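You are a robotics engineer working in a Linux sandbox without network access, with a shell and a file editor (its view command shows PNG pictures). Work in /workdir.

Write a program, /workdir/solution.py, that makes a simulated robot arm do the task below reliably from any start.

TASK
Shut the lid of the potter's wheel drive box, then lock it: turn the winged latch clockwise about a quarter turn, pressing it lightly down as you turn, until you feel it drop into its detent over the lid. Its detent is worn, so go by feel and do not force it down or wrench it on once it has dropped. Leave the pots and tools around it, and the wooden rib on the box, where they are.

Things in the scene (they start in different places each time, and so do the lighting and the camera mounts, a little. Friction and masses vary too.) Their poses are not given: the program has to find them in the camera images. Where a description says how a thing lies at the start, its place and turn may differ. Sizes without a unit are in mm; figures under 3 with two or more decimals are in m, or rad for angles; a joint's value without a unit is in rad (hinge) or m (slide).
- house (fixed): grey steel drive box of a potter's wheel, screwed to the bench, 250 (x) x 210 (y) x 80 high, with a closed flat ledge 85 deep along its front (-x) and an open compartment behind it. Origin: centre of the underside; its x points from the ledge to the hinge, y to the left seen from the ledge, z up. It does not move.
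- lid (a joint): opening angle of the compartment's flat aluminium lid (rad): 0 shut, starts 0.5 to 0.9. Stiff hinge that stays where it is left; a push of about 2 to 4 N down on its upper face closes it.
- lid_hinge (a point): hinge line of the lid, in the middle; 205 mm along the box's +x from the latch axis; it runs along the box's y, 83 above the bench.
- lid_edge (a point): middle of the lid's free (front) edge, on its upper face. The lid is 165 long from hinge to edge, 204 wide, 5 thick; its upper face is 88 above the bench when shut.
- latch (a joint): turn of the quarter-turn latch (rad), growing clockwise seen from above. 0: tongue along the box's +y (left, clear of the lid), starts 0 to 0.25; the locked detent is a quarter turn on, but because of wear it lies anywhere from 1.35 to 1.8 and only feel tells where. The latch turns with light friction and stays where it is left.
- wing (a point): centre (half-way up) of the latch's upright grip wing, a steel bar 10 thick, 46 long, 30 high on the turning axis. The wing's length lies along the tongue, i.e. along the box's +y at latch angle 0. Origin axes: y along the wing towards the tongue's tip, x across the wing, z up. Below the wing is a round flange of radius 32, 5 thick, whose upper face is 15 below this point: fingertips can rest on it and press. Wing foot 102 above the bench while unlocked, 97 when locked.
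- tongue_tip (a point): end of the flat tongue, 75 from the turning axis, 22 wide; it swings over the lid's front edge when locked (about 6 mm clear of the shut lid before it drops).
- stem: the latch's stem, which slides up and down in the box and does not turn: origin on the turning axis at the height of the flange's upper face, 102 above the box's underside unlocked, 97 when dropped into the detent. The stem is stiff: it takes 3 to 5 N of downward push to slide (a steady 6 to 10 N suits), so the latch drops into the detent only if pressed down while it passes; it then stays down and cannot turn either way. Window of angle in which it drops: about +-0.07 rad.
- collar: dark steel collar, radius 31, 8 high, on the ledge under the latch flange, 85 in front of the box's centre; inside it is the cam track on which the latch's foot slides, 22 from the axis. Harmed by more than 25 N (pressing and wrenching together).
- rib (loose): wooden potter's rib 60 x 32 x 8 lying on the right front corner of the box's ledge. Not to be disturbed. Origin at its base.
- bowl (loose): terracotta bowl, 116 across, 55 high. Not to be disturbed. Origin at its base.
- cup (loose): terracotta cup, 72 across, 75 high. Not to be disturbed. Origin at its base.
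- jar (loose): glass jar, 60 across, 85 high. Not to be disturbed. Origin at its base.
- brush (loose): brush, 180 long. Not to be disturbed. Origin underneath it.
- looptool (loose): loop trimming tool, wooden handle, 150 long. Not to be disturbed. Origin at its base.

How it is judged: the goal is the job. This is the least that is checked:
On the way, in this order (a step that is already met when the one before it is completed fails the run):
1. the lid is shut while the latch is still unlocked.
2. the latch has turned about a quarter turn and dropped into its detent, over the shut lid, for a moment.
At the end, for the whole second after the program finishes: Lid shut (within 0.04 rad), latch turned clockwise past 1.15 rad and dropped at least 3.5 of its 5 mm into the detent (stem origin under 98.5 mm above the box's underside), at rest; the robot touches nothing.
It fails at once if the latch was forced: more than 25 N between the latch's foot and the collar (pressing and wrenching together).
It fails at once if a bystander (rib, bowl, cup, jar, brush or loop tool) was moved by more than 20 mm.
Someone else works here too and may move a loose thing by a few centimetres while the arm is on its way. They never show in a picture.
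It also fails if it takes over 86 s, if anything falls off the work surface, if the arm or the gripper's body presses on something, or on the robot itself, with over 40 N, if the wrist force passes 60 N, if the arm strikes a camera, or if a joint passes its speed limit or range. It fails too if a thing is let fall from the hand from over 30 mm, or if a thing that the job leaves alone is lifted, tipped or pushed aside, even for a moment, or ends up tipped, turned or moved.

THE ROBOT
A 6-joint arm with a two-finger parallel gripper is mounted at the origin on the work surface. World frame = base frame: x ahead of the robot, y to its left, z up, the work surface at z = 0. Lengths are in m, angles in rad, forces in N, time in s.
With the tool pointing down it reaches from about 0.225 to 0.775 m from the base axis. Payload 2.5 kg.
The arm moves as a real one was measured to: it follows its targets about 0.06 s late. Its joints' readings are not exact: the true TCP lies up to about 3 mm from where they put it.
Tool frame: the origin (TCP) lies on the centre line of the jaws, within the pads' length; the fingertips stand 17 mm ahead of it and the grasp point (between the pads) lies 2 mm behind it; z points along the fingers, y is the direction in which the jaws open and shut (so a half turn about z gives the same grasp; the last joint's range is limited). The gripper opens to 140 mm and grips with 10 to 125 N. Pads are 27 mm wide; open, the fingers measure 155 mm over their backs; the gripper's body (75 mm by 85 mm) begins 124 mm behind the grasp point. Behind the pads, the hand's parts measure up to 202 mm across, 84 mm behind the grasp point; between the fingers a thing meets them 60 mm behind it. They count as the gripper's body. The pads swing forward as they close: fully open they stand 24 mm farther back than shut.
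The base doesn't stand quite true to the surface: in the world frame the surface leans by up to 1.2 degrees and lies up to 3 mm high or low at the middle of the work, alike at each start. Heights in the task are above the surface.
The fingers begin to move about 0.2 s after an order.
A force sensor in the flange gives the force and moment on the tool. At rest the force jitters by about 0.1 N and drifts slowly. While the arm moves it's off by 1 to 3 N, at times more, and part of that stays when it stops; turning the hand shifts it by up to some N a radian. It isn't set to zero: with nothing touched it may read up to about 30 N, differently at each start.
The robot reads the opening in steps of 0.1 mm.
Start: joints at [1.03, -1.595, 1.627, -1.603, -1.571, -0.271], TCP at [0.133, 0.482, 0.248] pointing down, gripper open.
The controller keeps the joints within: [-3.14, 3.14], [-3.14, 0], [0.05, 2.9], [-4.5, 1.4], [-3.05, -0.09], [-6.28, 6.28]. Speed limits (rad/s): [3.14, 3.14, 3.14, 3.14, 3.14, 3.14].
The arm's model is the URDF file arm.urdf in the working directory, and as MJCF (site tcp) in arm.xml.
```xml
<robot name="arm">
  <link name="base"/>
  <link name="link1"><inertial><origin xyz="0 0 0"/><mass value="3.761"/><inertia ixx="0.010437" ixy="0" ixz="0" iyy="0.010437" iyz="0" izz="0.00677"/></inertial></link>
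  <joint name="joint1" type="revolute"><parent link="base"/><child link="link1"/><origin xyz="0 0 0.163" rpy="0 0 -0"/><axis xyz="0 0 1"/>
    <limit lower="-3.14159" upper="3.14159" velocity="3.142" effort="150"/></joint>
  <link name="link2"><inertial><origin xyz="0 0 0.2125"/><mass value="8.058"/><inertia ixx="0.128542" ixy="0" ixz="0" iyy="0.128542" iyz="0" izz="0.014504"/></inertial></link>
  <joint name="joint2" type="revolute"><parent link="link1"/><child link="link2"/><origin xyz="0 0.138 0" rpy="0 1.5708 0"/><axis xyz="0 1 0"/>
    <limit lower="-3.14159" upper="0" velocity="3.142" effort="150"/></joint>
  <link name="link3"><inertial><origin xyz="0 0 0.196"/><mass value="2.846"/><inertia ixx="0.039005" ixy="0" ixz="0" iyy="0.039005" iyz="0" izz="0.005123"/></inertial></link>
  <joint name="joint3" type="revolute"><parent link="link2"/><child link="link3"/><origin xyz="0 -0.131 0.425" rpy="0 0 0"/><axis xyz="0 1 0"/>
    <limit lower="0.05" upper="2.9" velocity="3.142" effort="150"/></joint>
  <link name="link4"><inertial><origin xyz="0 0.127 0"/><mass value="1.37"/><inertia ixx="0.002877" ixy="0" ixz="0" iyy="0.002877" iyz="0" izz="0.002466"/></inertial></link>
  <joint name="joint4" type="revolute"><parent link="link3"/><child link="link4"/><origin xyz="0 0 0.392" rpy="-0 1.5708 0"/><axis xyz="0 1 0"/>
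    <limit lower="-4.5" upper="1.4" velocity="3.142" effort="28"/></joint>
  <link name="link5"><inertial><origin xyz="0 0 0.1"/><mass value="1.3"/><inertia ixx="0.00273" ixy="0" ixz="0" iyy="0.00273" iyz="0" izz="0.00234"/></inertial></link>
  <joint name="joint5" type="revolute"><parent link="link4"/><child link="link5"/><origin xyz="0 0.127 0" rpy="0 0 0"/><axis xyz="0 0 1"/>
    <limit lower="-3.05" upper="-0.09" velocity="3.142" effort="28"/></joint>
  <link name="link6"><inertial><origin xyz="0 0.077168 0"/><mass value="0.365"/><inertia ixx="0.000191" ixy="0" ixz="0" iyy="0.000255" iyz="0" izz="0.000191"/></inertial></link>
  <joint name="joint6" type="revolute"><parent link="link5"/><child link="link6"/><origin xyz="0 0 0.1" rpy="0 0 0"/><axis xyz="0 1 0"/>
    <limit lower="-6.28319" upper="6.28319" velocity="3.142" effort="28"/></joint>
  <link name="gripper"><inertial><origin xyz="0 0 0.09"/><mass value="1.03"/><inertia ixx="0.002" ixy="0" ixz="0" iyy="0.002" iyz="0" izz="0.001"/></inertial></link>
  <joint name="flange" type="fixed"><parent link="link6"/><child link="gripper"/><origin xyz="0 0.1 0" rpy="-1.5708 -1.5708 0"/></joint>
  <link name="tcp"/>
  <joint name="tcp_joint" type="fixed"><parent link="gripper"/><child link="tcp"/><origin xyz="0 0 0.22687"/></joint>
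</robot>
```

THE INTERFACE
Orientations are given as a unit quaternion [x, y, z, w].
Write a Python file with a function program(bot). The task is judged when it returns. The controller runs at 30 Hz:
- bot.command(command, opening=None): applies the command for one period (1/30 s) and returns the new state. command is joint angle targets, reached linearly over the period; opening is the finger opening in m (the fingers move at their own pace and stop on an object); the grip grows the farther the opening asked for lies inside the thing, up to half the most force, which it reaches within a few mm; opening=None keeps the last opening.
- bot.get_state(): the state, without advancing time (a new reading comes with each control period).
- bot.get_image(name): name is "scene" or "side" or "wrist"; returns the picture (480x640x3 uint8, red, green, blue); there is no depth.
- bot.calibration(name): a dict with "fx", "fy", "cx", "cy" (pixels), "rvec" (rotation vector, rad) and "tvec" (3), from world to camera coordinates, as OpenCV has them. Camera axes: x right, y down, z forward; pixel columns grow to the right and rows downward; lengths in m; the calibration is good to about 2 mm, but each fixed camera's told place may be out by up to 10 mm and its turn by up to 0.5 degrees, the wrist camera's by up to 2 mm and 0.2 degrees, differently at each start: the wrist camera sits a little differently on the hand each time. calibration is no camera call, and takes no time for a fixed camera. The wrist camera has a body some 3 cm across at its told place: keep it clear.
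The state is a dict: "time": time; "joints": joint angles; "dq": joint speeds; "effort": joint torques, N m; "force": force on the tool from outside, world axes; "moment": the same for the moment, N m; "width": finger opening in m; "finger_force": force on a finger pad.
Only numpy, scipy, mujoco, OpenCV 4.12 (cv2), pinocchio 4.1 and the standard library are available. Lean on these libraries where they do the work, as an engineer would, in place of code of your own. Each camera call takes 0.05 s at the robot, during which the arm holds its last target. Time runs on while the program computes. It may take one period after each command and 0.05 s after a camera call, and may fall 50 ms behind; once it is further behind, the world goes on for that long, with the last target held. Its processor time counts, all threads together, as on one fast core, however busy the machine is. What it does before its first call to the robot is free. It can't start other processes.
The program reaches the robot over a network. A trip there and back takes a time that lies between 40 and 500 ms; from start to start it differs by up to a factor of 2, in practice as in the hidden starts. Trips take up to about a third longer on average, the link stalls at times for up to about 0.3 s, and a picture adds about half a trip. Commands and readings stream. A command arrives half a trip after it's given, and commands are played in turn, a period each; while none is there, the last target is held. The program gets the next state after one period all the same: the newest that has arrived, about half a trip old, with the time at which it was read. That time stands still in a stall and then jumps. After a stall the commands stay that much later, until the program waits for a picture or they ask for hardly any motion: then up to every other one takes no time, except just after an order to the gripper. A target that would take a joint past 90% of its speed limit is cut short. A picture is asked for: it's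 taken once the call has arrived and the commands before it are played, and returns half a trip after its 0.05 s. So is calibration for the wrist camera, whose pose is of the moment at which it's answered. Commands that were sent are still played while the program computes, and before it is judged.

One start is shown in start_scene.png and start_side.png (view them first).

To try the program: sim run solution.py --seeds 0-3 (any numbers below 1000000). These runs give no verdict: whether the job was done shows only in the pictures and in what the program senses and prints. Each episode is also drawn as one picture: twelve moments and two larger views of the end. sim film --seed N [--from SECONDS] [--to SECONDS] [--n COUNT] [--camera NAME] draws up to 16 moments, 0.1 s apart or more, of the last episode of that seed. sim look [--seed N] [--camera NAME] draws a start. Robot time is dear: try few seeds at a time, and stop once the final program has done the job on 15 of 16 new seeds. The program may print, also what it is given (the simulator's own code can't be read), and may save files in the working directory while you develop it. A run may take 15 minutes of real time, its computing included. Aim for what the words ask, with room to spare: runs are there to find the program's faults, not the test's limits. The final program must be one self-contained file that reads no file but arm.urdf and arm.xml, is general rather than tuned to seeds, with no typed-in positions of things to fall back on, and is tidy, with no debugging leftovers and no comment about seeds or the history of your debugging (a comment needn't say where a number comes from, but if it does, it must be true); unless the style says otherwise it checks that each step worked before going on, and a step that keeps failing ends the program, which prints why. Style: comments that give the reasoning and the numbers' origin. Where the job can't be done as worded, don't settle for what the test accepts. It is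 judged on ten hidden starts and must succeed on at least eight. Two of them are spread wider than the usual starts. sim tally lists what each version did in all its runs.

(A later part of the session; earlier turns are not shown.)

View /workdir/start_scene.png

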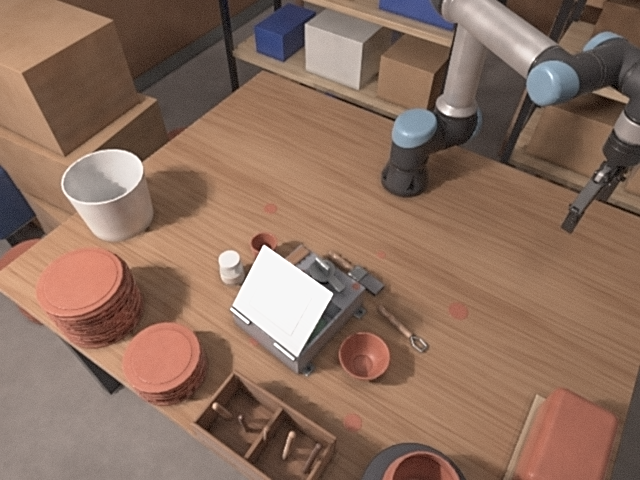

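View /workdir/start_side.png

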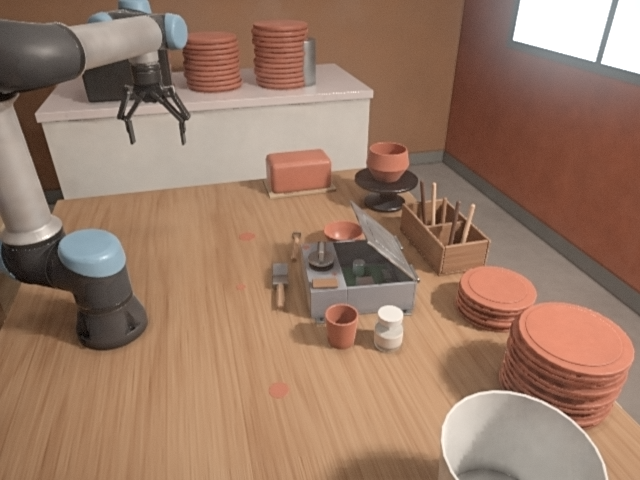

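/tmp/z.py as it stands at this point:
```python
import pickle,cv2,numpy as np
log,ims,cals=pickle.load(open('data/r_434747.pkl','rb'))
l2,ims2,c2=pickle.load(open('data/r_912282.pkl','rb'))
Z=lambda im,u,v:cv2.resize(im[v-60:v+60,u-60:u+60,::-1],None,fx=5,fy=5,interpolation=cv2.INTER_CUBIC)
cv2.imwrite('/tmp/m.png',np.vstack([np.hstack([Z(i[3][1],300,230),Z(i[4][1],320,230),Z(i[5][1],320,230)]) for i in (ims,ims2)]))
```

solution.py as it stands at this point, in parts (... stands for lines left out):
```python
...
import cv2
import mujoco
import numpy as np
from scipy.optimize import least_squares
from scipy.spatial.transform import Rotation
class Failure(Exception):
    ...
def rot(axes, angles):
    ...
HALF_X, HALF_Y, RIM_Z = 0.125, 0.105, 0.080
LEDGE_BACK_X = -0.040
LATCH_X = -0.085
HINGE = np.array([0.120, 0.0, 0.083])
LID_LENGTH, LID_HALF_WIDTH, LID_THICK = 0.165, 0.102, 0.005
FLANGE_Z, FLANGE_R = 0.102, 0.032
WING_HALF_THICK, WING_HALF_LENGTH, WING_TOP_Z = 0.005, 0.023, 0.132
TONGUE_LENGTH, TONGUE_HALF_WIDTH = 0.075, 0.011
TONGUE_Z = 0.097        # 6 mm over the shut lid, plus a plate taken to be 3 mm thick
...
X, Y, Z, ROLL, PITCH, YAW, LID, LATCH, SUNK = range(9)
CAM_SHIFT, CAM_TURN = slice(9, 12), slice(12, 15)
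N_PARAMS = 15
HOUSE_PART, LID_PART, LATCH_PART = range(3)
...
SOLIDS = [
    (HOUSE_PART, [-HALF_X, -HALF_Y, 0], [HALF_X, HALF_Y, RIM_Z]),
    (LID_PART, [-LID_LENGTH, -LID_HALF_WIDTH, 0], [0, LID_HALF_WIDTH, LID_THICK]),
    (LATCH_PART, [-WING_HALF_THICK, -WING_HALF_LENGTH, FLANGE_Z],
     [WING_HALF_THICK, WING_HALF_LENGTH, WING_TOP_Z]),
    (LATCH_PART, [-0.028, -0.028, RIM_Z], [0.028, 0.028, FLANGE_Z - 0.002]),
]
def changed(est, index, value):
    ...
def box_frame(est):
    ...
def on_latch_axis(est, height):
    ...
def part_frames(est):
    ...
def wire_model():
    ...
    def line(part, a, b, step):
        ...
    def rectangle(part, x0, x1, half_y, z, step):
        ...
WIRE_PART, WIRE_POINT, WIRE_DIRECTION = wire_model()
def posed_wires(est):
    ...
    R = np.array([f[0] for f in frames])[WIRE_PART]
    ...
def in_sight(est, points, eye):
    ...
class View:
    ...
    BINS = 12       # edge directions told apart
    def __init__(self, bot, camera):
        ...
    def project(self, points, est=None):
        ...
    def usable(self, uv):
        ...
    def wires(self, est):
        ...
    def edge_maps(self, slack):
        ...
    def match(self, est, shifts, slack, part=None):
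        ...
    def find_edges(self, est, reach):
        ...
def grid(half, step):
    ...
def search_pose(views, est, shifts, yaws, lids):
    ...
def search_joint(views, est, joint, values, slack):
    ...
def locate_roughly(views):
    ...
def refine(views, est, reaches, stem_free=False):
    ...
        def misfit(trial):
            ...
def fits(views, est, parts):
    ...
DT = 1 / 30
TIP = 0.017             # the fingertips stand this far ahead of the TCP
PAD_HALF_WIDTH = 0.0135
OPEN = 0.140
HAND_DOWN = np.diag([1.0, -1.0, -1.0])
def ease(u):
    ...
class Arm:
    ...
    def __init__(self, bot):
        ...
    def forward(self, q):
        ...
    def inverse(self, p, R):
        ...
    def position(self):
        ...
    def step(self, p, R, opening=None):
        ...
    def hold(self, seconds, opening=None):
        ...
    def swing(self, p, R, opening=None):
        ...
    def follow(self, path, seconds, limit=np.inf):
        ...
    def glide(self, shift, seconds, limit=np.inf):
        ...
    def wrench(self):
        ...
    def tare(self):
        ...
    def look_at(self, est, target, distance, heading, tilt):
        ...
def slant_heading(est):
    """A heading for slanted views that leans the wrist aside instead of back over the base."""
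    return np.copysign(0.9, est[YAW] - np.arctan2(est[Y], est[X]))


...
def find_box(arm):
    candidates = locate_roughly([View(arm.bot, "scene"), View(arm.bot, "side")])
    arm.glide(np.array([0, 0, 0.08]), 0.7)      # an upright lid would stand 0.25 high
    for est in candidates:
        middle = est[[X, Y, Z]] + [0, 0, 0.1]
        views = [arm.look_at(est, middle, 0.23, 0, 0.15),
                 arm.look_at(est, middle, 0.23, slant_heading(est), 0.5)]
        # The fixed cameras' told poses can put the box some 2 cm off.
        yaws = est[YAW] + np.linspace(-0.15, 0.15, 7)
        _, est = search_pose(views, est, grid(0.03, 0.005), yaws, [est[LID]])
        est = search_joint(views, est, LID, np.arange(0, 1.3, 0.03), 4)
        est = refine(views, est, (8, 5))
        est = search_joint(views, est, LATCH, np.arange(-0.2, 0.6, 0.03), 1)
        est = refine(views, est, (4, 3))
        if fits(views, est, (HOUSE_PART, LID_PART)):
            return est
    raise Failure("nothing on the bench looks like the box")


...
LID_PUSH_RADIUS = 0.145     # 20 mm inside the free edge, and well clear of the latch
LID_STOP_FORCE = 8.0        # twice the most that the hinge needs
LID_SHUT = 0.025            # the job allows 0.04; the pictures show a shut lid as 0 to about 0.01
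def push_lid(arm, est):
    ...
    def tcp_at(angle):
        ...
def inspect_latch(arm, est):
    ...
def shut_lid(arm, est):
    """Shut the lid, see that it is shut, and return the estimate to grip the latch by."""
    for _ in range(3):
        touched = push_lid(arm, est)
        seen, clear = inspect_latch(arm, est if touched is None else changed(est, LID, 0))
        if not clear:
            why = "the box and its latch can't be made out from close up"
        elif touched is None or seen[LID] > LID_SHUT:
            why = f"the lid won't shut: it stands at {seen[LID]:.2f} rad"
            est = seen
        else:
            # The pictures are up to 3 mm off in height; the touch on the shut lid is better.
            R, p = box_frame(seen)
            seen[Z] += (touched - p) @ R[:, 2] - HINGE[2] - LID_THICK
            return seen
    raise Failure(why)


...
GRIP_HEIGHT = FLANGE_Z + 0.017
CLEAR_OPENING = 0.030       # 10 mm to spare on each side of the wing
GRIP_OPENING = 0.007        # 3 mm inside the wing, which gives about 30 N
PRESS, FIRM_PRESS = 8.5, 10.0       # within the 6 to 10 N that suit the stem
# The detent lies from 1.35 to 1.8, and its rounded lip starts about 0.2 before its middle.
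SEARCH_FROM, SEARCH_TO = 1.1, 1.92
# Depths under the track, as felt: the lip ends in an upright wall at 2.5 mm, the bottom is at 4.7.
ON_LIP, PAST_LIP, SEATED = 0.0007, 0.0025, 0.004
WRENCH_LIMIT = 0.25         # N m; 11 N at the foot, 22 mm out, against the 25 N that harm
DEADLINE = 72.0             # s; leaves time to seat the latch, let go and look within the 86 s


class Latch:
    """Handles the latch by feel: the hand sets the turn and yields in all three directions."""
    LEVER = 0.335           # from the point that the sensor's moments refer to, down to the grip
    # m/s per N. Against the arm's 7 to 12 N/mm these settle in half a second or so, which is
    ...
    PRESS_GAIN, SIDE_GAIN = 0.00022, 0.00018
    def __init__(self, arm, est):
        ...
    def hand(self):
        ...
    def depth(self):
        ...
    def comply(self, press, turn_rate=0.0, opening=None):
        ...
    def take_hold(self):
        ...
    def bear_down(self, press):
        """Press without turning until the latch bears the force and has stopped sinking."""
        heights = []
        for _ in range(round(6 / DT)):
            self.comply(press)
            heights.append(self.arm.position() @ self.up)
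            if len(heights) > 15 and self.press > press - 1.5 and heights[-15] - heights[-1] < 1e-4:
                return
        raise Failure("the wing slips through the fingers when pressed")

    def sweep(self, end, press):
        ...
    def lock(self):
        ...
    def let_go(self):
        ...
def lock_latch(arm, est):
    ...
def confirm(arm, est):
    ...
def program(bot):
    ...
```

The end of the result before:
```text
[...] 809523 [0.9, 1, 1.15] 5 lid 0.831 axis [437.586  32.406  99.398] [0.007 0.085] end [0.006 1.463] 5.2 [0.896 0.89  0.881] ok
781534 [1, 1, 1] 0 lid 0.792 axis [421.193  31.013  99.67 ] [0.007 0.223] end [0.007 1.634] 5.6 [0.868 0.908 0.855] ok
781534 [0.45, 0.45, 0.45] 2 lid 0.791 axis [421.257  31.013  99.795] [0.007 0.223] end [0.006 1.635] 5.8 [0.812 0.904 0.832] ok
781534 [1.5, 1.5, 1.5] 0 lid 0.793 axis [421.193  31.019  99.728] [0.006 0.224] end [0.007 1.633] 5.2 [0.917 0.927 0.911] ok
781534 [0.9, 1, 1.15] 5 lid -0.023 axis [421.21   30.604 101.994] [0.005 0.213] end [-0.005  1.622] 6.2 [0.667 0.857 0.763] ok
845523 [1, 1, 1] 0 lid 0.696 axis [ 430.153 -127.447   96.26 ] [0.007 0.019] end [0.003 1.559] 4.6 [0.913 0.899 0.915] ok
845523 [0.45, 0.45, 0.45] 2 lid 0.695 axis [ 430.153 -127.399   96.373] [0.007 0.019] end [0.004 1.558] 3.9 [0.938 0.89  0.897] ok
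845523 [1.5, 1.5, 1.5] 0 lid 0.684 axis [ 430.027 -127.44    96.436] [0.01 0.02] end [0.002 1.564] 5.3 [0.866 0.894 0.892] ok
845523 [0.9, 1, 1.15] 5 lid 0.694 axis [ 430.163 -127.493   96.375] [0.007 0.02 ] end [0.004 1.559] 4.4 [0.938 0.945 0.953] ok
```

```bash
cd /workdir; python3 - <<'E'
s=open('solution.py').read()
def rep(a,b):
    global s
    assert s.count(a)==1,a
    s=s.replace(a,b)
rep('''        est = search_joint(views, est, LID, np.arange(0, 1.3, 0.03), 4)
''','''        # The lid starts open. Angles near 0 are left out, since the rim would pass for it there.
        est = search_joint(views, est, LID, np.arange(0.3, 1.3, 0.03), 4)
''')
rep("            est = seen\n","            est = changed(seen, LID, max(seen[LID], est[LID]))      # start the next push as high\n")
open('solution.py','w').write(s)
E
OMP_NUM_THREADS=1 OPENBLAS_NUM_THREADS=1 python3 dev/stress2.py 781534; awk 'length>104' solution.py; sim run solution.py --seeds 100-103
```

```text
781534 [1, 1, 1] 0 lid 0.792 axis [421.193  31.013  99.67 ] [0.007 0.223] end [0.007 1.634] 5.6 [0.868 0.908 0.855] ok
781534 [0.45, 0.45, 0.45] 2 lid 0.791 axis [421.257  31.013  99.795] [0.007 0.223] end [0.006 1.635] 5.8 [0.812 0.904 0.832] ok
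781534 [1.5, 1.5, 1.5] 0 lid 0.793 axis [421.193  31.019  99.728] [0.006 0.224] end [0.007 1.633] 5.2 [0.917 0.927 0.911] ok
781534 [0.9, 1, 1.15] 5 lid 0.792 axis [421.292  30.958  99.939] [0.008 0.223] end [0.008 1.635] 5.6 [0.889 0.94  0.879] ok
seed 100: ran (52.33 s, 3.76 s of it while the program computed)
  peaks (forces smoothed over 0.04 s; joint_speed as a share of its limit): {'wrist_N': 14.91, 'joint_speed': 0.6}
  printed:
    Felt the latch drop 4.9 mm at 1.60 rad.
    Locked. Seen: lid at 0.004 rad, latch at 1.61 rad, 4.6 mm down.
seed 101: ran (52.12 s, 3.96 s of it while the program computed)
  peaks (forces smoothed over 0.04 s; joint_speed as a share of its limit): {'wrist_N': 10.72, 'joint_speed': 0.6}
  printed:
    Felt the latch drop 4.7 mm at 1.64 rad.
    Locked. Seen: lid at 0.005 rad, latch at 1.64 rad, 5.8 mm down.
seed 102: ran (53.51 s, 4.48 s of it while the program computed)
  peaks (forces smoothed over 0.04 s; joint_speed as a share of its limit): {'wrist_N': 15.47, 'joint_speed': 0.6}
  printed:
    Felt the latch drop 4.8 mm at 1.66 rad.
    Locked. Seen: lid at 0.003 rad, latch at 1.65 rad, 3.6 mm down.
seed 103: ran (50.38 s, 3.18 s of it while the program computed)
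  peaks (forces smoothed over 0.04 s; joint_speed as a share of its limit): {'wrist_N': 14.47, 'joint_speed': 0.6}
  printed:
    Felt the latch drop 4.8 mm at 1.41 rad.
    Locked. Seen: lid at 0.009 rad, latch at 1.41 rad, 3.8 mm down.
seed 100 drawn, picture: /workdir/pics/film_18_100.png
seed 101 drawn, picture: /workdir/pics/film_18_101.png
seed 102 drawn, picture: /workdir/pics/film_18_102.png
seed 103 drawn, picture: /workdir/pics/film_18_103.png
4 run
```

View /workdir/pics/film_18_102.png

```bash
cd /workdir; sim run solution.py --seeds 104-107
```

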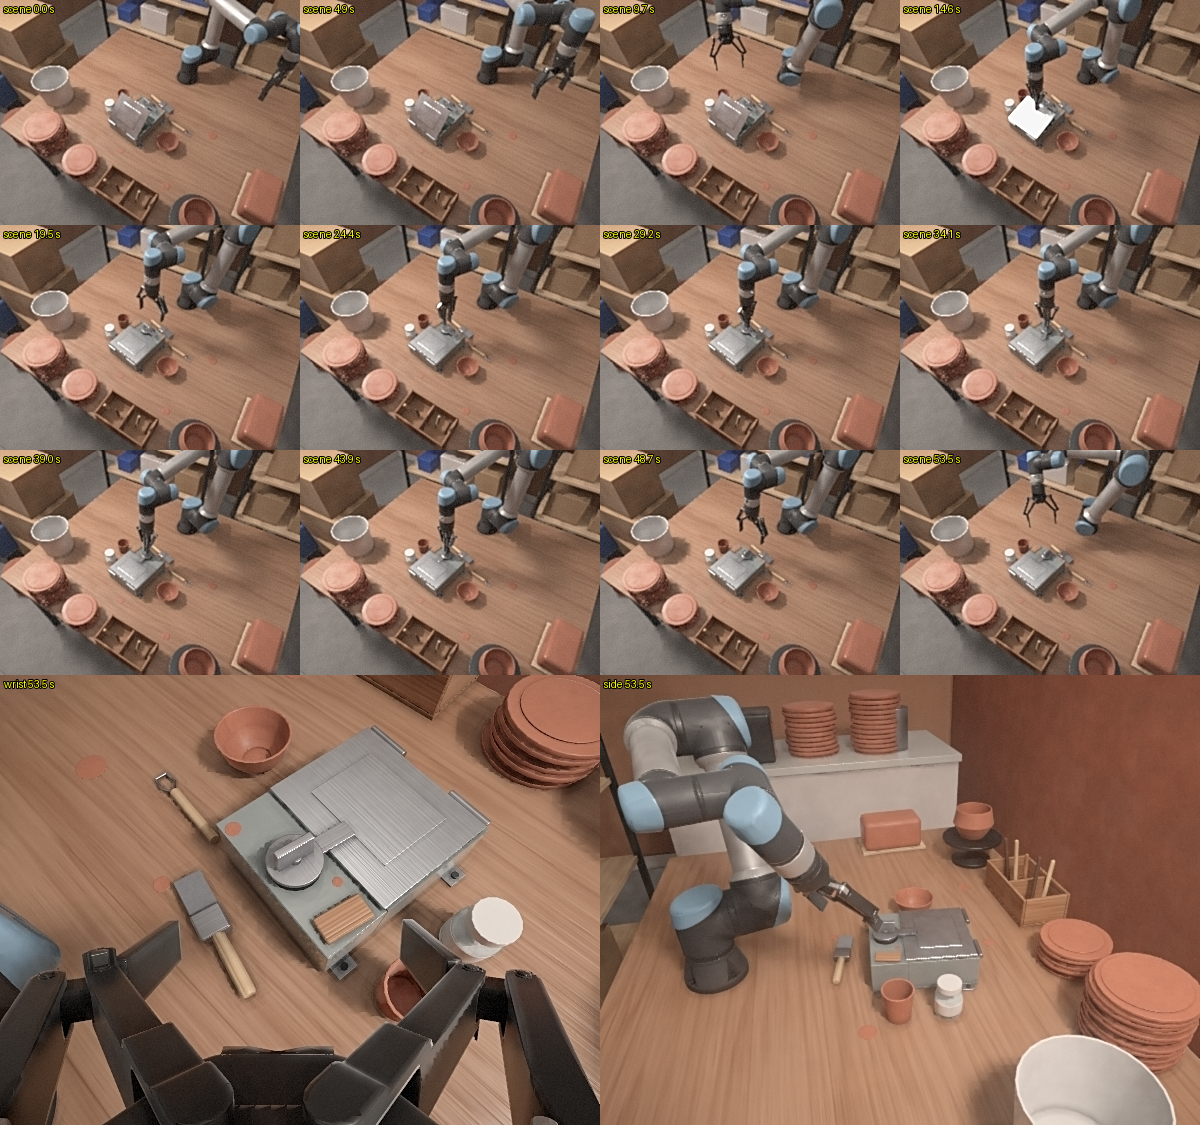

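```text
seed 104: ran (50.77 s, 3.76 s of it while the program computed)
  peaks (forces smoothed over 0.04 s; joint_speed as a share of its limit): {'wrist_N': 14.0, 'joint_speed': 0.6}
  printed:
    Felt the latch drop 4.7 mm at 1.59 rad.
    Locked. Seen: lid at -0.000 rad, latch at 1.60 rad, 3.5 mm down.
seed 105: ran (51.82 s, 3.74 s of it while the program computed)
  peaks (forces smoothed over 0.04 s; joint_speed as a share of its limit): {'wrist_N': 18.71, 'joint_speed': 0.59}
  printed:
    Felt the latch drop 4.8 mm at 1.64 rad.
    Locked. Seen: lid at 0.000 rad, latch at 1.65 rad, 5.3 mm down.
seed 106: ran (51.19 s, 3.49 s of it while the program computed)
  peaks (forces smoothed over 0.04 s; joint_speed as a share of its limit): {'wrist_N': 13.23, 'joint_speed': 0.6}
  printed:
    Felt the latch drop 4.8 mm at 1.41 rad.
    Locked. Seen: lid at 0.006 rad, latch at 1.40 rad, 5.4 mm down.
seed 107: ran (51.46 s, 3.19 s of it while the program computed)
  peaks (forces smoothed over 0.04 s; joint_speed as a share of its limit): {'wrist_N': 15.17, 'joint_speed': 0.6}
  printed:
    Felt the latch drop 4.7 mm at 1.46 rad.
    Locked. Seen: lid at -0.001 rad, latch at 1.45 rad, 4.4 mm down.
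seed 104 drawn, picture: /workdir/pics/film_22_104.png
seed 105 drawn, picture: /workdir/pics/film_22_105.png
seed 106 drawn, picture: /workdir/pics/film_22_106.png
seed 107 drawn, picture: /workdir/pics/film_22_107.png
4 run
```

```bash
cd /workdir; cat > dev/reach.py <<'E'
import sys,itertools; sys.path.insert(0,'.')
import solution as S
from solution import *
from multiprocessing import Pool
S.View=lambda *a:None
class B:
    def __init__(s): s.q=np.array([1.03,-1.595,1.627,-1.603,-1.571,-.271]); s.t=0; s.Q=[]
    def get_state(s): return dict(joints=s.q,time=s.t,force=np.zeros(3),moment=np.zeros(3))
    def command(s,q,o=None): s.q=np.array(q); s.t+=DT; s.Q.append(s.q); return s.get_state()
u=np.linspace(0,1,10)[:,None]
def run(a):
    x,y,yaw,lid=a; b=B(); arm=Arm(b); est=changed(np.zeros(N_PARAMS),[X,Y,YAW,LID],a)
    try:
        arm.glide(np.array([0,0,.08]),.7); m=np.array([x,y,.1])
        arm.look_at(est,m,.23,0,.15); arm.look_at(est,m,.23,slant_heading(est),.5); n0=len(b.Q)
        push_lid(arm,est); f=on_latch_axis(est,FLANGE_Z)
        for h in (0,np.pi/2): arm.look_at(est,f,.08,h,0)
        arm.look_at(est,f,.1,0,0); n1=len(b.Q); arm.look_at(est,f,.15,slant_heading(est),.6)
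    except Failure as e: return a,str(e)
    dmin=9;low=9;clear=9; R,p=box_frame(est)
    for i,q in enumerate(b.Q):
        if i%3: continue
        tcp,Rt=arm.forward(q); P=arm.data.xpos.copy()
        hand=np.vstack([P[5]+(P[6]-P[5])*u,P[6]+(tcp-P[6])*u,[tcp+Rt@[.07,0,-.206]]]); up=arm.data.xmat[2].reshape(3,3)[:,2]
        body=np.vstack([P[2]+up*.425*u,P[1]*1.3*u]); dmin=min(dmin,np.linalg.norm(hand[:,None]-body,axis=2).min())
        tips=[tcp+Rt@[sx*.0135,sy*.078,0] for sx in(-1,1) for sy in(-1,1)]
        if i>n1: low=min(low,min(t[2] for t in tips))
        if n0<=i<n0+40:
            e=HINGE+rot('y',lid)@[-.165,0,.005]; t=(tcp+Rt@[0,0,.017]-p)@R
            if abs(t[0]-e[0])<.02 and t[2]<0.4 and np.abs(b.Q[i]-b.Q[i-1]).max()>.004: clear=min(clear,t[2]-e[2])
    Q=np.array(b.Q); return a,(dmin,Q[:,2].max(),Q[:,2].min(),low,clear,np.abs(np.diff(Q,axis=0)).max()*30,b.t)
with Pool(4) as p: res=p.map(run,list(itertools.product((.43,.5,.6,.68),(-.25,0,.25),(-.6,-.01,.01,.6),(.45,1.05))))
for a,r in res:
    if isinstance(r,str): print(a,r)
for x in (.43,.5,.6,.68):
    A=np.array([r for a,r in res if a[0]==x and not isinstance(r,str)]); print(x,'min',A.min(0).round(3),'max',A.max(0).round(3))
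E
OMP_NUM_THREADS=1 python3 dev/reach.py
```

```text
(0.6, -0.25, 0.6, 0.45) the hand can't reach [ 0.59  -0.395  0.283]
(0.6, -0.25, 0.6, 1.05) the hand can't reach [ 0.59  -0.395  0.283]
(0.68, -0.25, -0.6, 1.05) the hand can't reach [ 0.747 -0.296  0.275]
(0.68, -0.25, -0.01, 1.05) the hand can't reach [ 0.762 -0.251  0.275]
(0.68, -0.25, 0.01, 1.05) the hand can't reach [ 0.762 -0.249  0.275]
(0.68, -0.25, 0.6, 0.45) the hand can't reach [ 0.67  -0.395  0.283]
(0.68, -0.25, 0.6, 1.05) the hand can't reach [ 0.67  -0.395  0.283]
(0.68, 0.25, -0.6, 0.45) the hand can't reach [0.67  0.395 0.283]
(0.68, 0.25, -0.6, 1.05) the hand can't reach [0.67  0.395 0.283]
(0.68, 0.25, -0.01, 1.05) the hand can't reach [0.762 0.249 0.275]
(0.68, 0.25, 0.01, 1.05) the hand can't reach [0.762 0.251 0.275]
(0.68, 0.25, 0.6, 1.05) the hand can't reach [0.747 0.296 0.275]
0.43 min [ 0.178  1.959  0.899  0.166  0.024  1.876 22.5  ] max [ 0.363  2.295  1.409  0.191  0.072  1.897 25.833]
0.5 min [ 0.259  1.798  0.682  0.168  0.024  1.879 22.567] max [ 0.381  2.241  1.409  0.188  0.068  1.906 25.3  ]
0.6 min [ 0.338  1.627  0.112  0.17   0.024  1.873 22.3  ] max [ 0.392  2.105  1.377  0.185  0.08   1.895 24.733]
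0.68 min [ 0.363  1.627  0.569  0.171  0.024  1.875 22.067] max [ 0.392  1.957  1.095  0.175  0.06   1.894 24.367]
```

```bash
cd /workdir; python3 - <<'E'
s=open('solution.py').read()
def rep(a,b):
    global s
    assert s.count(a)==1,a
    s=s.replace(a,b)
rep('''    """A heading for slanted views that leans the wrist aside instead of back over the base."""
    return np.copysign(0.9, est[YAW] - np.arctan2(est[Y], est[X]))
''','''    """A heading for slanted views that leans the wrist aside, 0.9 to 1.3 rad off the line to
    the base: less would fold it back over the base, more would take it out of reach."""
    askew = est[YAW] - np.arctan2(est[Y], est[X])
    return np.copysign(min(0.9 + abs(askew), 1.3), askew) - askew
''')
rep("range(round(6 / DT))","range(round(8 / DT))")
rep("DEADLINE = 72.0","DEADLINE = 68.0")
open('solution.py','w').write(s)
E
OMP_NUM_THREADS=1 python3 dev/reach.py; sed -n '/- the latch$/,$p' solution.py
```

```bash
cd /workdir; sim run solution.py --seeds 200-203
```

```text
(0.68, -0.25, -0.6, 1.05) the hand can't reach [ 0.747 -0.296  0.275]
(0.68, -0.25, -0.01, 1.05) the hand can't reach [ 0.762 -0.251  0.275]
(0.68, -0.25, 0.01, 1.05) the hand can't reach [ 0.762 -0.249  0.275]
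(0.68, 0.25, -0.01, 1.05) the hand can't reach [0.762 0.249 0.275]
(0.68, 0.25, 0.01, 1.05) the hand can't reach [0.762 0.251 0.275]
(0.68, 0.25, 0.6, 1.05) the hand can't reach [0.747 0.296 0.275]
0.43 min [ 0.178  1.959  1.35   0.166  0.025  1.88  21.2  ] max [ 0.363  2.295  1.409  0.18   0.059  1.906 25.833]
0.5 min [ 0.259  1.798  1.153  0.168  0.025  1.879 21.1  ] max [ 0.382  2.241  1.409  0.179  0.057  1.906 25.3  ]
0.6 min [ 0.338  1.627  0.766  0.17   0.025  1.867 20.967] max [ 0.392  2.105  1.384  0.178  0.063  1.895 24.733]
0.68 min [ 0.363  1.627  0.462  0.171  0.027  1.872 20.933] max [ 0.392  1.957  1.105  0.178  0.06   1.894 24.367]
# ---------------------------------------------------------------- the latch
# The stem, 16 mm thick, stands up through the foot of the wing and doesn't turn: pads that
# reach down to some 5 mm over the flange clamp it like a brake. So they hold the wing's top
# 13 mm and press through friction.
GRIP_HEIGHT = FLANGE_Z + 0.017
CLEAR_OPENING = 0.030       # 10 mm to spare on each side of the wing
GRIP_OPENING = 0.007        # 3 mm inside the wing, which gives about 30 N
PRESS, FIRM_PRESS = 8.5, 10.0       # within the 6 to 10 N that suit the stem
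# The detent lies from 1.35 to 1.8, and its rounded lip starts about 0.2 before its middle.
SEARCH_FROM, SEARCH_TO = 1.1, 1.92
# Depths under the track, as felt: the lip ends in an upright wall at 2.5 mm, the bottom is at 4.7.
ON_LIP, PAST_LIP, SEATED = 0.0007, 0.0025, 0.004
WRENCH_LIMIT = 0.25         # N m; 11 N at the foot, 22 mm out, against the 25 N that harm
DEADLINE = 68.0             # s; leaves time to seat the latch, let go and look within the 86 s


class Latch:
    """Handles the latch by feel: the hand sets the turn and yields in all three directions."""
    LEVER = 0.335           # from the point that the sensor's moments refer to, down to the grip
    # m/s per N. Against the arm's 7 to 12 N/mm these settle in half a second or so, which is
    # slow enough for the 0.2 s from order to reading.
    PRESS_GAIN, SIDE_GAIN = 0.00022, 0.00018

    def __init__(self, arm, est):
        self.arm, self.est = arm, est
        self.box = box_frame(est)[0]
        self.up = self.box[:, 2]
        self.angle = est[LATCH]
        self.press = self.torque = 0.0      # smoothed readings; torque resists a clockwise turn
        self.track_height = None            # the hand's height with the foot on the level track

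    def hand(self):
        """The jaws across the wing, the camera over the tongue."""
        return self.box @ rot("z", np.pi / 2 - self.angle) @ HAND_DOWN

    def depth(self):
        return self.track_height - self.arm.position() @ self.up

    def comply(self, press, turn_rate=0.0, opening=None):
        """One control period."""
        arm, wrench = self.arm, self.arm.wrench()
        self.press += 0.5 * (wrench[:3] @ self.up - self.press)
        self.torque += 0.5 * (wrench[3:] @ self.up - self.torque)
        # The sideways force is taken from the moments: read directly, it shifts by several N
        # as the hand turns.
        sideways = np.cross(self.up, wrench[3:]) / self.LEVER
        velocity = self.SIDE_GAIN * sideways + self.PRESS_GAIN * (self.press - press) * self.up
        self.angle += turn_rate * arm.dt
        arm.step(arm.p + velocity * arm.dt, self.hand(), opening)

    def take_hold(self):
        arm = self.arm
        for raised in (0.0, 0.004):         # the second try is higher, in case of the stem
            arm.swing(on_latch_axis(self.est, GRIP_HEIGHT + raised + TIP + 0.03), self.hand(),
                      CLEAR_OPENING)
            arm.tare()
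            if not arm.glide(-0.03 * self.up, 1.3, limit=8):
                arm.glide(0.03 * self.up, 0.6)
                continue
            arm.tare()
            # Close slowly, so that the hand has time to centre itself on the wing.
            for opening in np.r_[np.linspace(0.016, GRIP_OPENING, 45), [GRIP_OPENING] * 20]:
                self.comply(0, opening=opening)
            # On the wing the pads read about 30 N; on the thicker stem, 60 N.
            if 15 < arm.state["finger_force"] < 48:
                return
            self.let_go()
        raise Failure("the fingers can't get hold of the latch's wing")

    def bear_down(self, press):
        """Press without turning until the latch bears the force and has stopped sinking."""
        heights = []
        for _ in range(round(8 / DT)):
            self.comply(press)
            heights.append(self.arm.position() @ self.up)
            if len(heights) > 15 and self.press > press - 1.5 and heights[-15] - heights[-1] < 1e-4:
                return
        raise Failure("the wing slips through the fingers when pressed")

    def sweep(self, end, press):
        """Turn towards an angle while pressing. True if it ended in the detent."""
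        direction, start = np.sign(end - self.angle), self.angle
        rate = free_torque = 0.0
        found = False
        while direction * (end - self.angle) > 0:
            if self.arm.state["time"] > DEADLINE:
                raise Failure("time ran out before the latch dropped")
            if not found and self.depth() > PAST_LIP:
                # While it sinks, go a third of the window further, or it jams on the near wall.
                found, end = True, self.angle + direction * 0.05
            # The torque's zero was seen to shift by 1 N m per rad of turn; a stop winds the hand
            # up far faster. So judge the torque against a level that can only creep up, at twice
            # that rate, starting once the first 0.04 rad have taken up the friction.
            torque = direction * self.torque
            free_torque = min(torque, free_torque + 2.0 * rate * DT)
            if abs(self.angle - start) < 0.04:
                free_torque = torque
            if torque - free_torque > WRENCH_LIMIT:
                break
            # Quick up to where the detent may begin. From there, slow enough that even half a
            # second's delay is a third of its window; slower again once the foot is on the lip.
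            top_rate = np.clip(0.1 + 1.5 * (SEARCH_FROM - self.angle), 0.1, 0.4)
            if self.depth() > ON_LIP:
                top_rate = 0.05
            # Search only while the latch bears the press. When it is free to sink, the force
            # sags to the stem's 3 to 5 N and the turn waits for it.
            borne = 1 if found else np.clip((self.press - (press - 2.2)) / 1.5, 0, 1)
            rate = min(top_rate * borne, rate + 0.6 * DT)
            self.comply(press, direction * rate)
        return found

    def lock(self):
        self.bear_down(PRESS)
        self.track_height = self.arm.position() @ self.up
        # If the detent is passed or the turn meets a stop, search back and forth, more firmly.
        for end, press in ((SEARCH_TO, PRESS), (SEARCH_FROM, FIRM_PRESS), (SEARCH_TO, FIRM_PRESS)):
            if self.sweep(end, press):
                self.bear_down(press)
                if self.depth() > SEATED:
                    print(f"Felt the latch drop {self.depth() * 1000:.1f} mm at {self.angle:.2f} rad.")
                    return
        raise Failure("the latch didn't drop into a detent")

    def let_go(self):
        # The pads swing back as they open. Done quickly that tugs upwards harder than the stem
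        # holds, so ease off while still leaning on the latch.
        for opening in np.linspace(GRIP_OPENING, 0.012, 30):
            self.comply(3, opening=opening)
        self.arm.hold(0.7, CLEAR_OPENING)
        self.arm.glide(0.05 * self.up, 0.9)


def lock_latch(arm, est):
    """Lock the latch and return the estimate with the angle that it was left at."""
    latch = Latch(arm, est)
    latch.take_hold()
    try:
        latch.lock()
    finally:
        latch.let_go()
    return changed(est, LATCH, latch.angle)


def confirm(arm, est):
    """Look at the result from above and at a slant, where the latch's height shows."""
    flange = on_latch_axis(est, FLANGE_Z)
    views = [arm.look_at(est, flange, 0.10, 0, 0),
             arm.look_at(est, flange, 0.15, slant_heading(est), 0.6)]
    est = search_joint(views, est, SUNK, np.arange(0, 0.0061, 0.0005), 1)
    est = search_joint(views, est, LATCH, est[LATCH] + np.arange(-0.3, 0.31, 0.02), 1)
    est = refine(views, est, (4, 3, 2.5), stem_free=True)
    seen = (f"lid at {est[LID]:.3f} rad, latch at {est[LATCH]:.2f} rad, "
            f"{est[SUNK] * 1000:.1f} mm down")
    if not fits(views, est, (HOUSE_PART, LID_PART, LATCH_PART)):
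        raise Failure("the result can't be made out in the pictures")
    # The pictures only tell up from down, so the line is drawn at half the drop.
    if est[LID] > LID_SHUT or est[LATCH] < 1.15 or est[SUNK] < 0.0025:
        raise Failure(f"the box doesn't look locked: {seen}")
    print(f"Locked. Seen: {seen}.")


def program(bot):
    arm = Arm(bot)
    try:
        est = find_box(arm)
        est = shut_lid(arm, est)
        est = lock_latch(arm, est)
        confirm(arm, est)
    except Failure as failure:
        print(f"Stopped: {failure}.")
```

```text
seed 200: ran (50.58 s, 3.57 s of it while the program computed)
  peaks (forces smoothed over 0.04 s; joint_speed as a share of its limit): {'wrist_N': 15.76, 'joint_speed': 0.6}
  printed:
    Felt the latch drop 4.8 mm at 1.51 rad.
    Locked. Seen: lid at 0.002 rad, latch at 1.52 rad, 4.5 mm down.
seed 201: ran (50.05 s, 3.81 s of it while the program computed)
  peaks (forces smoothed over 0.04 s; joint_speed as a share of its limit): {'wrist_N': 16.91, 'joint_speed': 0.6}
  printed:
    Felt the latch drop 4.8 mm at 1.36 rad.
    Locked. Seen: lid at 0.003 rad, latch at 1.36 rad, 3.5 mm down.
seed 202: ran (50.75 s, 3.88 s of it while the program computed)
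  peaks (forces smoothed over 0.04 s; joint_speed as a share of its limit): {'wrist_N': 16.22, 'joint_speed': 0.6}
  printed:
    Felt the latch drop 4.8 mm at 1.50 rad.
    Locked. Seen: lid at 0.003 rad, latch at 1.52 rad, 3.7 mm down.
seed 203: ran (50.78 s, 3.68 s of it while the program computed)
  peaks (forces smoothed over 0.04 s; joint_speed as a share of its limit): {'wrist_N': 14.02, 'joint_speed': 0.6}
  printed:
    Felt the latch drop 4.8 mm at 1.53 rad.
    Locked. Seen: lid at -0.001 rad, latch at 1.55 rad, 3.4 mm down.
seed 200 drawn, picture: /workdir/pics/film_26_200.png
seed 201 drawn, picture: /workdir/pics/film_26_201.png
seed 202 drawn, picture: /workdir/pics/film_26_202.png
seed 203 drawn, picture: /workdir/pics/film_26_203.png
4 run
```

```bash
cd /workdir; cat > dev/exp3.py <<'E'

def program(bot):
    arm = Arm(bot)
    est = shut_lid(arm, find_box(arm)); up=box_frame(est)[0][:,2]
    def touch(est,h,label):
        arm.swing(on_latch_axis(est,WING_TOP_Z+TIP+.04),box_frame(est)[0]@rot('z',-est[LATCH])@HAND_DOWN,0.0); arm.hold(1.0)
        arm.glide(on_latch_axis(est,h+TIP+.002)-arm.p,.8); arm.tare(); out=[]
        for f in (1.5,7):
            while arm.wrench()[:3]@up<f: arm.step(arm.p-.001*arm.dt*up,arm.R)
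            out.append(round(float((arm.position()-on_latch_axis(est,TIP))@up*1e3),2))
        print(label,'wing top mm at 1.5 N, 7 N',out); arm.glide(.04*up,.6)
    touch(est,WING_TOP_Z,'before')
    est = lock_latch(arm, est); confirm(arm, est)
    touch(est,WING_TOP_Z-.003,'after')
E
cat solution.py dev/exp3.py > dev/run.py; sim run dev/run.py --seeds 203
```

```text
seed 203: ran (66.43 s, 2.26 s of it while the program computed)
  peaks (forces smoothed over 0.04 s; joint_speed as a share of its limit): {'wrist_N': 14.95, 'joint_speed': 0.6}
  printed:
    before wing top mm at 1.5 N, 7 N [131.92, 131.06]
    Felt the latch drop 4.7 mm at 1.56 rad.
    Locked. Seen: lid at -0.000 rad, latch at 1.57 rad, 3.2 mm down.
    after wing top mm at 1.5 N, 7 N [126.31, 126.22]
seed 203 drawn, picture: /workdir/pics/film_27_203.png
1 run
```

```bash
cd /workdir; sim run solution.py --seeds 204-209 | grep -v drawn
```

```text
seed 204: ran (47.66 s, 3.88 s of it while the program computed)
  peaks (forces smoothed over 0.04 s; joint_speed as a share of its limit): {'wrist_N': 12.65, 'joint_speed': 0.6}
  printed:
    Felt the latch drop 4.8 mm at 1.30 rad.
    Locked. Seen: lid at 0.001 rad, latch at 1.32 rad, 5.1 mm down.
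seed 205: ran (51.08 s, 3.32 s of it while the program computed)
  peaks (forces smoothed over 0.04 s; joint_speed as a share of its limit): {'wrist_N': 16.15, 'joint_speed': 0.6}
  printed:
    Felt the latch drop 4.8 mm at 1.49 rad.
    Locked. Seen: lid at 0.001 rad, latch at 1.49 rad, 4.0 mm down.
seed 206: ran (52.13 s, 3.56 s of it while the program computed)
  peaks (forces smoothed over 0.04 s; joint_speed as a share of its limit): {'wrist_N': 14.92, 'joint_speed': 0.6}
  printed:
    Felt the latch drop 4.8 mm at 1.64 rad.
    Locked. Seen: lid at -0.001 rad, latch at 1.64 rad, 4.8 mm down.
seed 207: ran (52.43 s, 2.99 s of it while the program computed)
  peaks (forces smoothed over 0.04 s; joint_speed as a share of its limit): {'wrist_N': 16.64, 'joint_speed': 0.6}
  printed:
    Felt the latch drop 4.8 mm at 1.62 rad.
    Locked. Seen: lid at 0.003 rad, latch at 1.63 rad, 3.7 mm down.
seed 208: ran (52.66 s, 3.31 s of it while the program computed)
  peaks (forces smoothed over 0.04 s; joint_speed as a share of its limit): {'wrist_N': 19.4, 'joint_speed': 0.6}
  printed:
    Felt the latch drop 4.8 mm at 1.62 rad.
    Locked. Seen: lid at 0.000 rad, latch at 1.64 rad, 5.2 mm down.
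seed 209: ran (51.48 s, 2.88 s of it while the program computed)
  peaks (forces smoothed over 0.04 s; joint_speed as a share of its limit): {'wrist_N': 14.4, 'joint_speed': 0.6}
  printed:
    Felt the latch drop 4.8 mm at 1.58 rad.
    Locked. Seen: lid at 0.004 rad, latch at 1.60 rad, 4.1 mm down.
6 run
```

```bash
cd /workdir; sim run solution.py --seeds 210-215 | grep -v drawn; sim tally; python3 - <<'E'
import cv2,glob,numpy as np
T=[]
for s in range(200,216):
    f=sorted(glob.glob(f'pics/film_*_{s}.png'))[0]; im=cv2.imread(f)
    c=lambda r,k:cv2.resize(im[r*225+70:r*225+185,k*300+75:k*300+215],None,fx=1.75,fy=1.75,interpolation=cv2.INTER_CUBIC)
    top=np.hstack([c(0,0),c(2,3)]); w=cv2.resize(im[675:1000,0:600],(top.shape[1],265)); t=np.vstack([top,w]); cv2.putText(t,str(s),(3,15),0,.5,(0,255,255),2); T.append(t)
cv2.imwrite('/tmp/m.png',np.vstack([np.hstack(T[i:i+4]) for i in range(0,16,4)]))
E
```

View /tmp/m.png

```text
seed 210: ran (50.87 s, 4.1 s of it while the program computed)
  peaks (forces smoothed over 0.04 s; joint_speed as a share of its limit): {'wrist_N': 14.89, 'joint_speed': 0.6}
  printed:
    Felt the latch drop 4.8 mm at 1.44 rad.
    Locked. Seen: lid at 0.001 rad, latch at 1.45 rad, 4.5 mm down.
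seed 211: ran (52.17 s, 3.98 s of it while the program computed)
  peaks (forces smoothed over 0.04 s; joint_speed as a share of its limit): {'wrist_N': 14.06, 'joint_speed': 0.6}
  printed:
    Felt the latch drop 4.7 mm at 1.67 rad.
    Locked. Seen: lid at 0.010 rad, latch at 1.68 rad, 5.7 mm down.
seed 212: ran (53.61 s, 3.93 s of it while the program computed)
  peaks (forces smoothed over 0.04 s; joint_speed as a share of its limit): {'wrist_N': 13.83, 'joint_speed': 0.6}
  printed:
    Felt the latch drop 4.8 mm at 1.68 rad.
    Stopped: the box doesn't look locked: lid at 0.007 rad, latch at 1.69 rad, 2.2 mm down.
seed 213: ran (51.54 s, 3.79 s of it while the program computed)
  peaks (forces smoothed over 0.04 s; joint_speed as a share of its limit): {'wrist_N': 14.23, 'joint_speed': 0.6}
  printed:
    Felt the latch drop 4.7 mm at 1.64 rad.
    Locked. Seen: lid at 0.003 rad, latch at 1.65 rad, 4.5 mm down.
seed 214: ran (51.67 s, 2.88 s of it while the program computed)
  peaks (forces smoothed over 0.04 s; joint_speed as a share of its limit): {'wrist_N': 14.48, 'joint_speed': 0.6}
  printed:
    Felt the latch drop 4.8 mm at 1.67 rad.
    Locked. Seen: lid at 0.005 rad, latch at 1.65 rad, 4.7 mm down.
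seed 215: ran (49.34 s, 2.72 s of it while the program computed)
  peaks (forces smoothed over 0.04 s; joint_speed as a share of its limit): {'wrist_N': 12.76, 'joint_speed': 0.6}
  printed:
    Felt the latch drop 4.8 mm at 1.48 rad.
    Locked. Seen: lid at 0.008 rad, latch at 1.48 rad, 5.5 mm down.
6 run
version 1, dev/probe0.py: 1 runs, on seeds 0; peak wrist force 0 N, highest fall 0 mm, largest shift of a thing to be left alone 0 mm
version 2, dev/probe1.py: 3 runs, on seeds 0-2; peak wrist force 2 N, highest fall 0 mm, largest shift of a thing to be left alone 0 mm
version 3, dev/run.py: 1 runs, on seeds 3; peak wrist force 15 N, highest fall 0 mm, largest shift of a thing to be left alone 0 mm
version 4, dev/run.py: 1 runs, on seeds 4; peak wrist force 12 N, highest fall 0 mm, largest shift of a thing to be left alone 0 mm
version 5, dev/run.py: 1 runs, on seeds 5; peak wrist force 14 N, highest fall 0 mm, largest shift of a thing to be left alone 0 mm
version 6, dev/run.py: 1 runs, on seeds 6; peak wrist force 15 N, highest fall 0 mm, largest shift of a thing to be left alone 0 mm
version 7, dev/run.py: 3 runs, on seeds 6-8; peak wrist force 18 N, highest fall 0 mm, largest shift of a thing to be left alone 0 mm
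version 8, dev/run.py: 3 runs, on seeds 8-10; peak wrist force 17 N, highest fall 0 mm, largest shift of a thing to be left alone 0 mm
version 9, solution.py: 8 runs, on seeds 100-107; peak wrist force 19 N, highest fall 0 mm, largest shift of a thing to be left alone 0 mm
version 10, solution.py as it stands: 16 runs, on seeds 200-215; peak wrist force 19 N, highest fall 0 mm, largest shift of a thing to be left alone 0 mm
version 11, dev/run.py: 1 runs, on seeds 203; peak wrist force 15 N, highest fall 0 mm, largest shift of a thing to be left alone 0 mm
```

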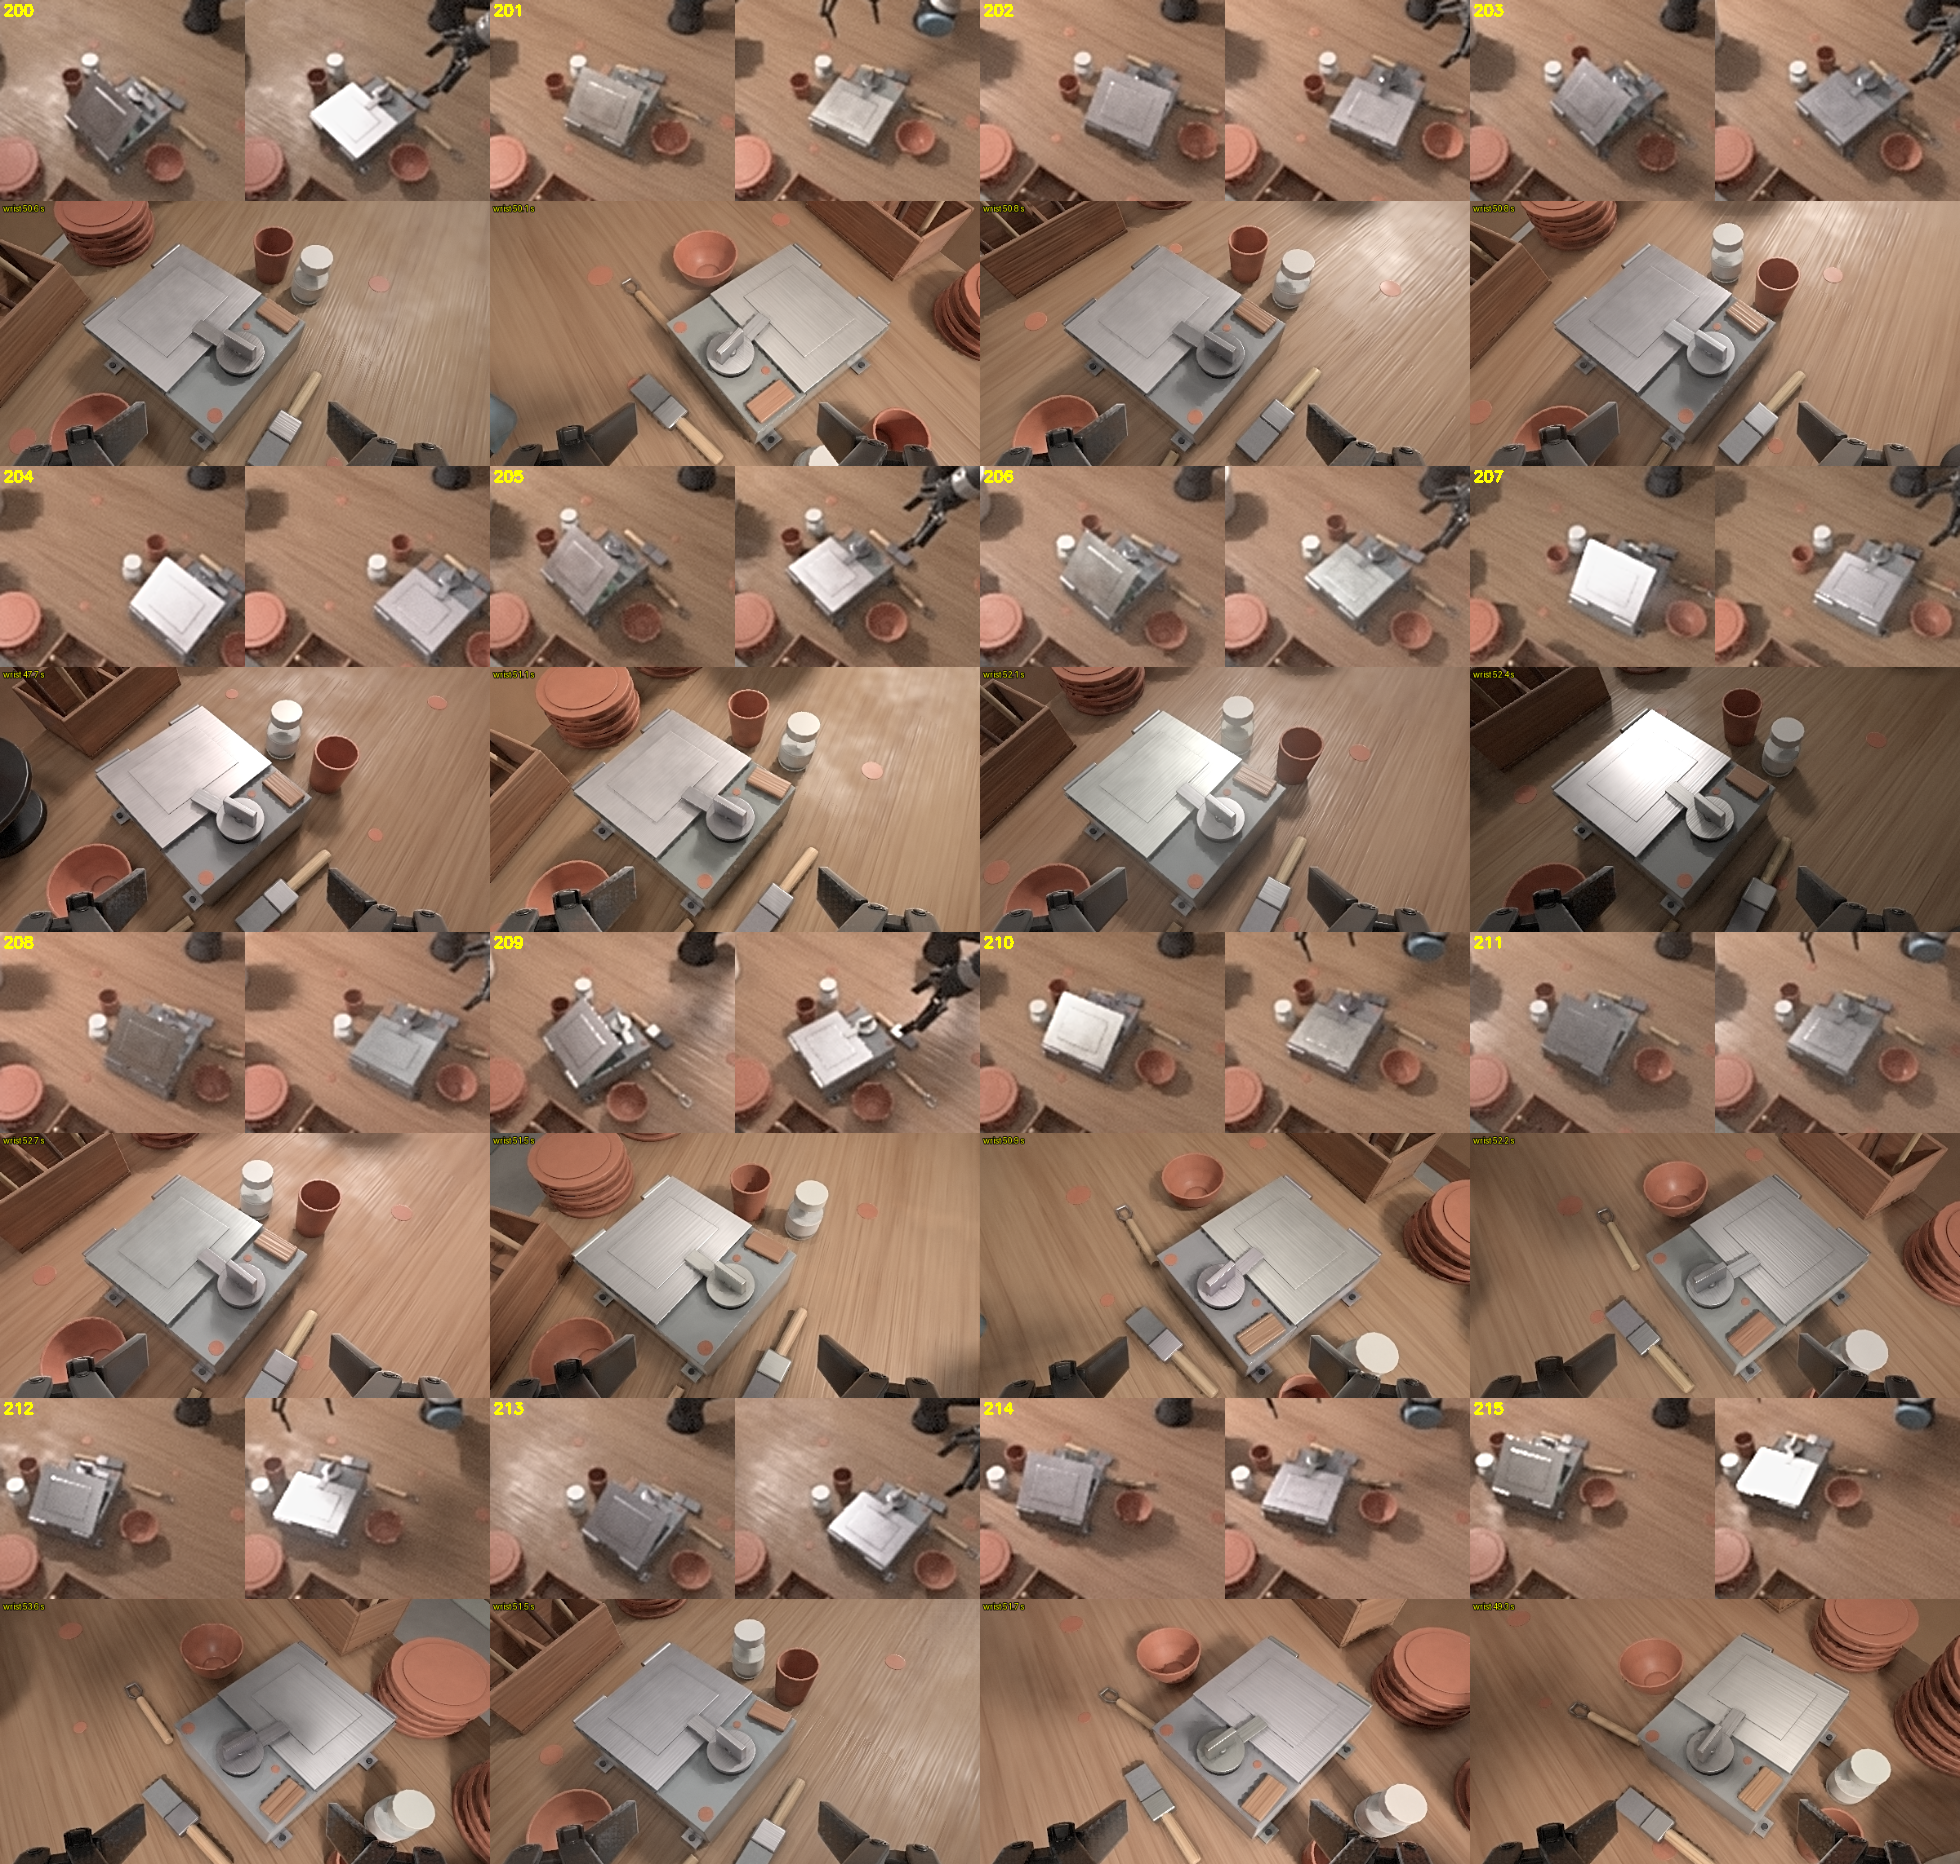

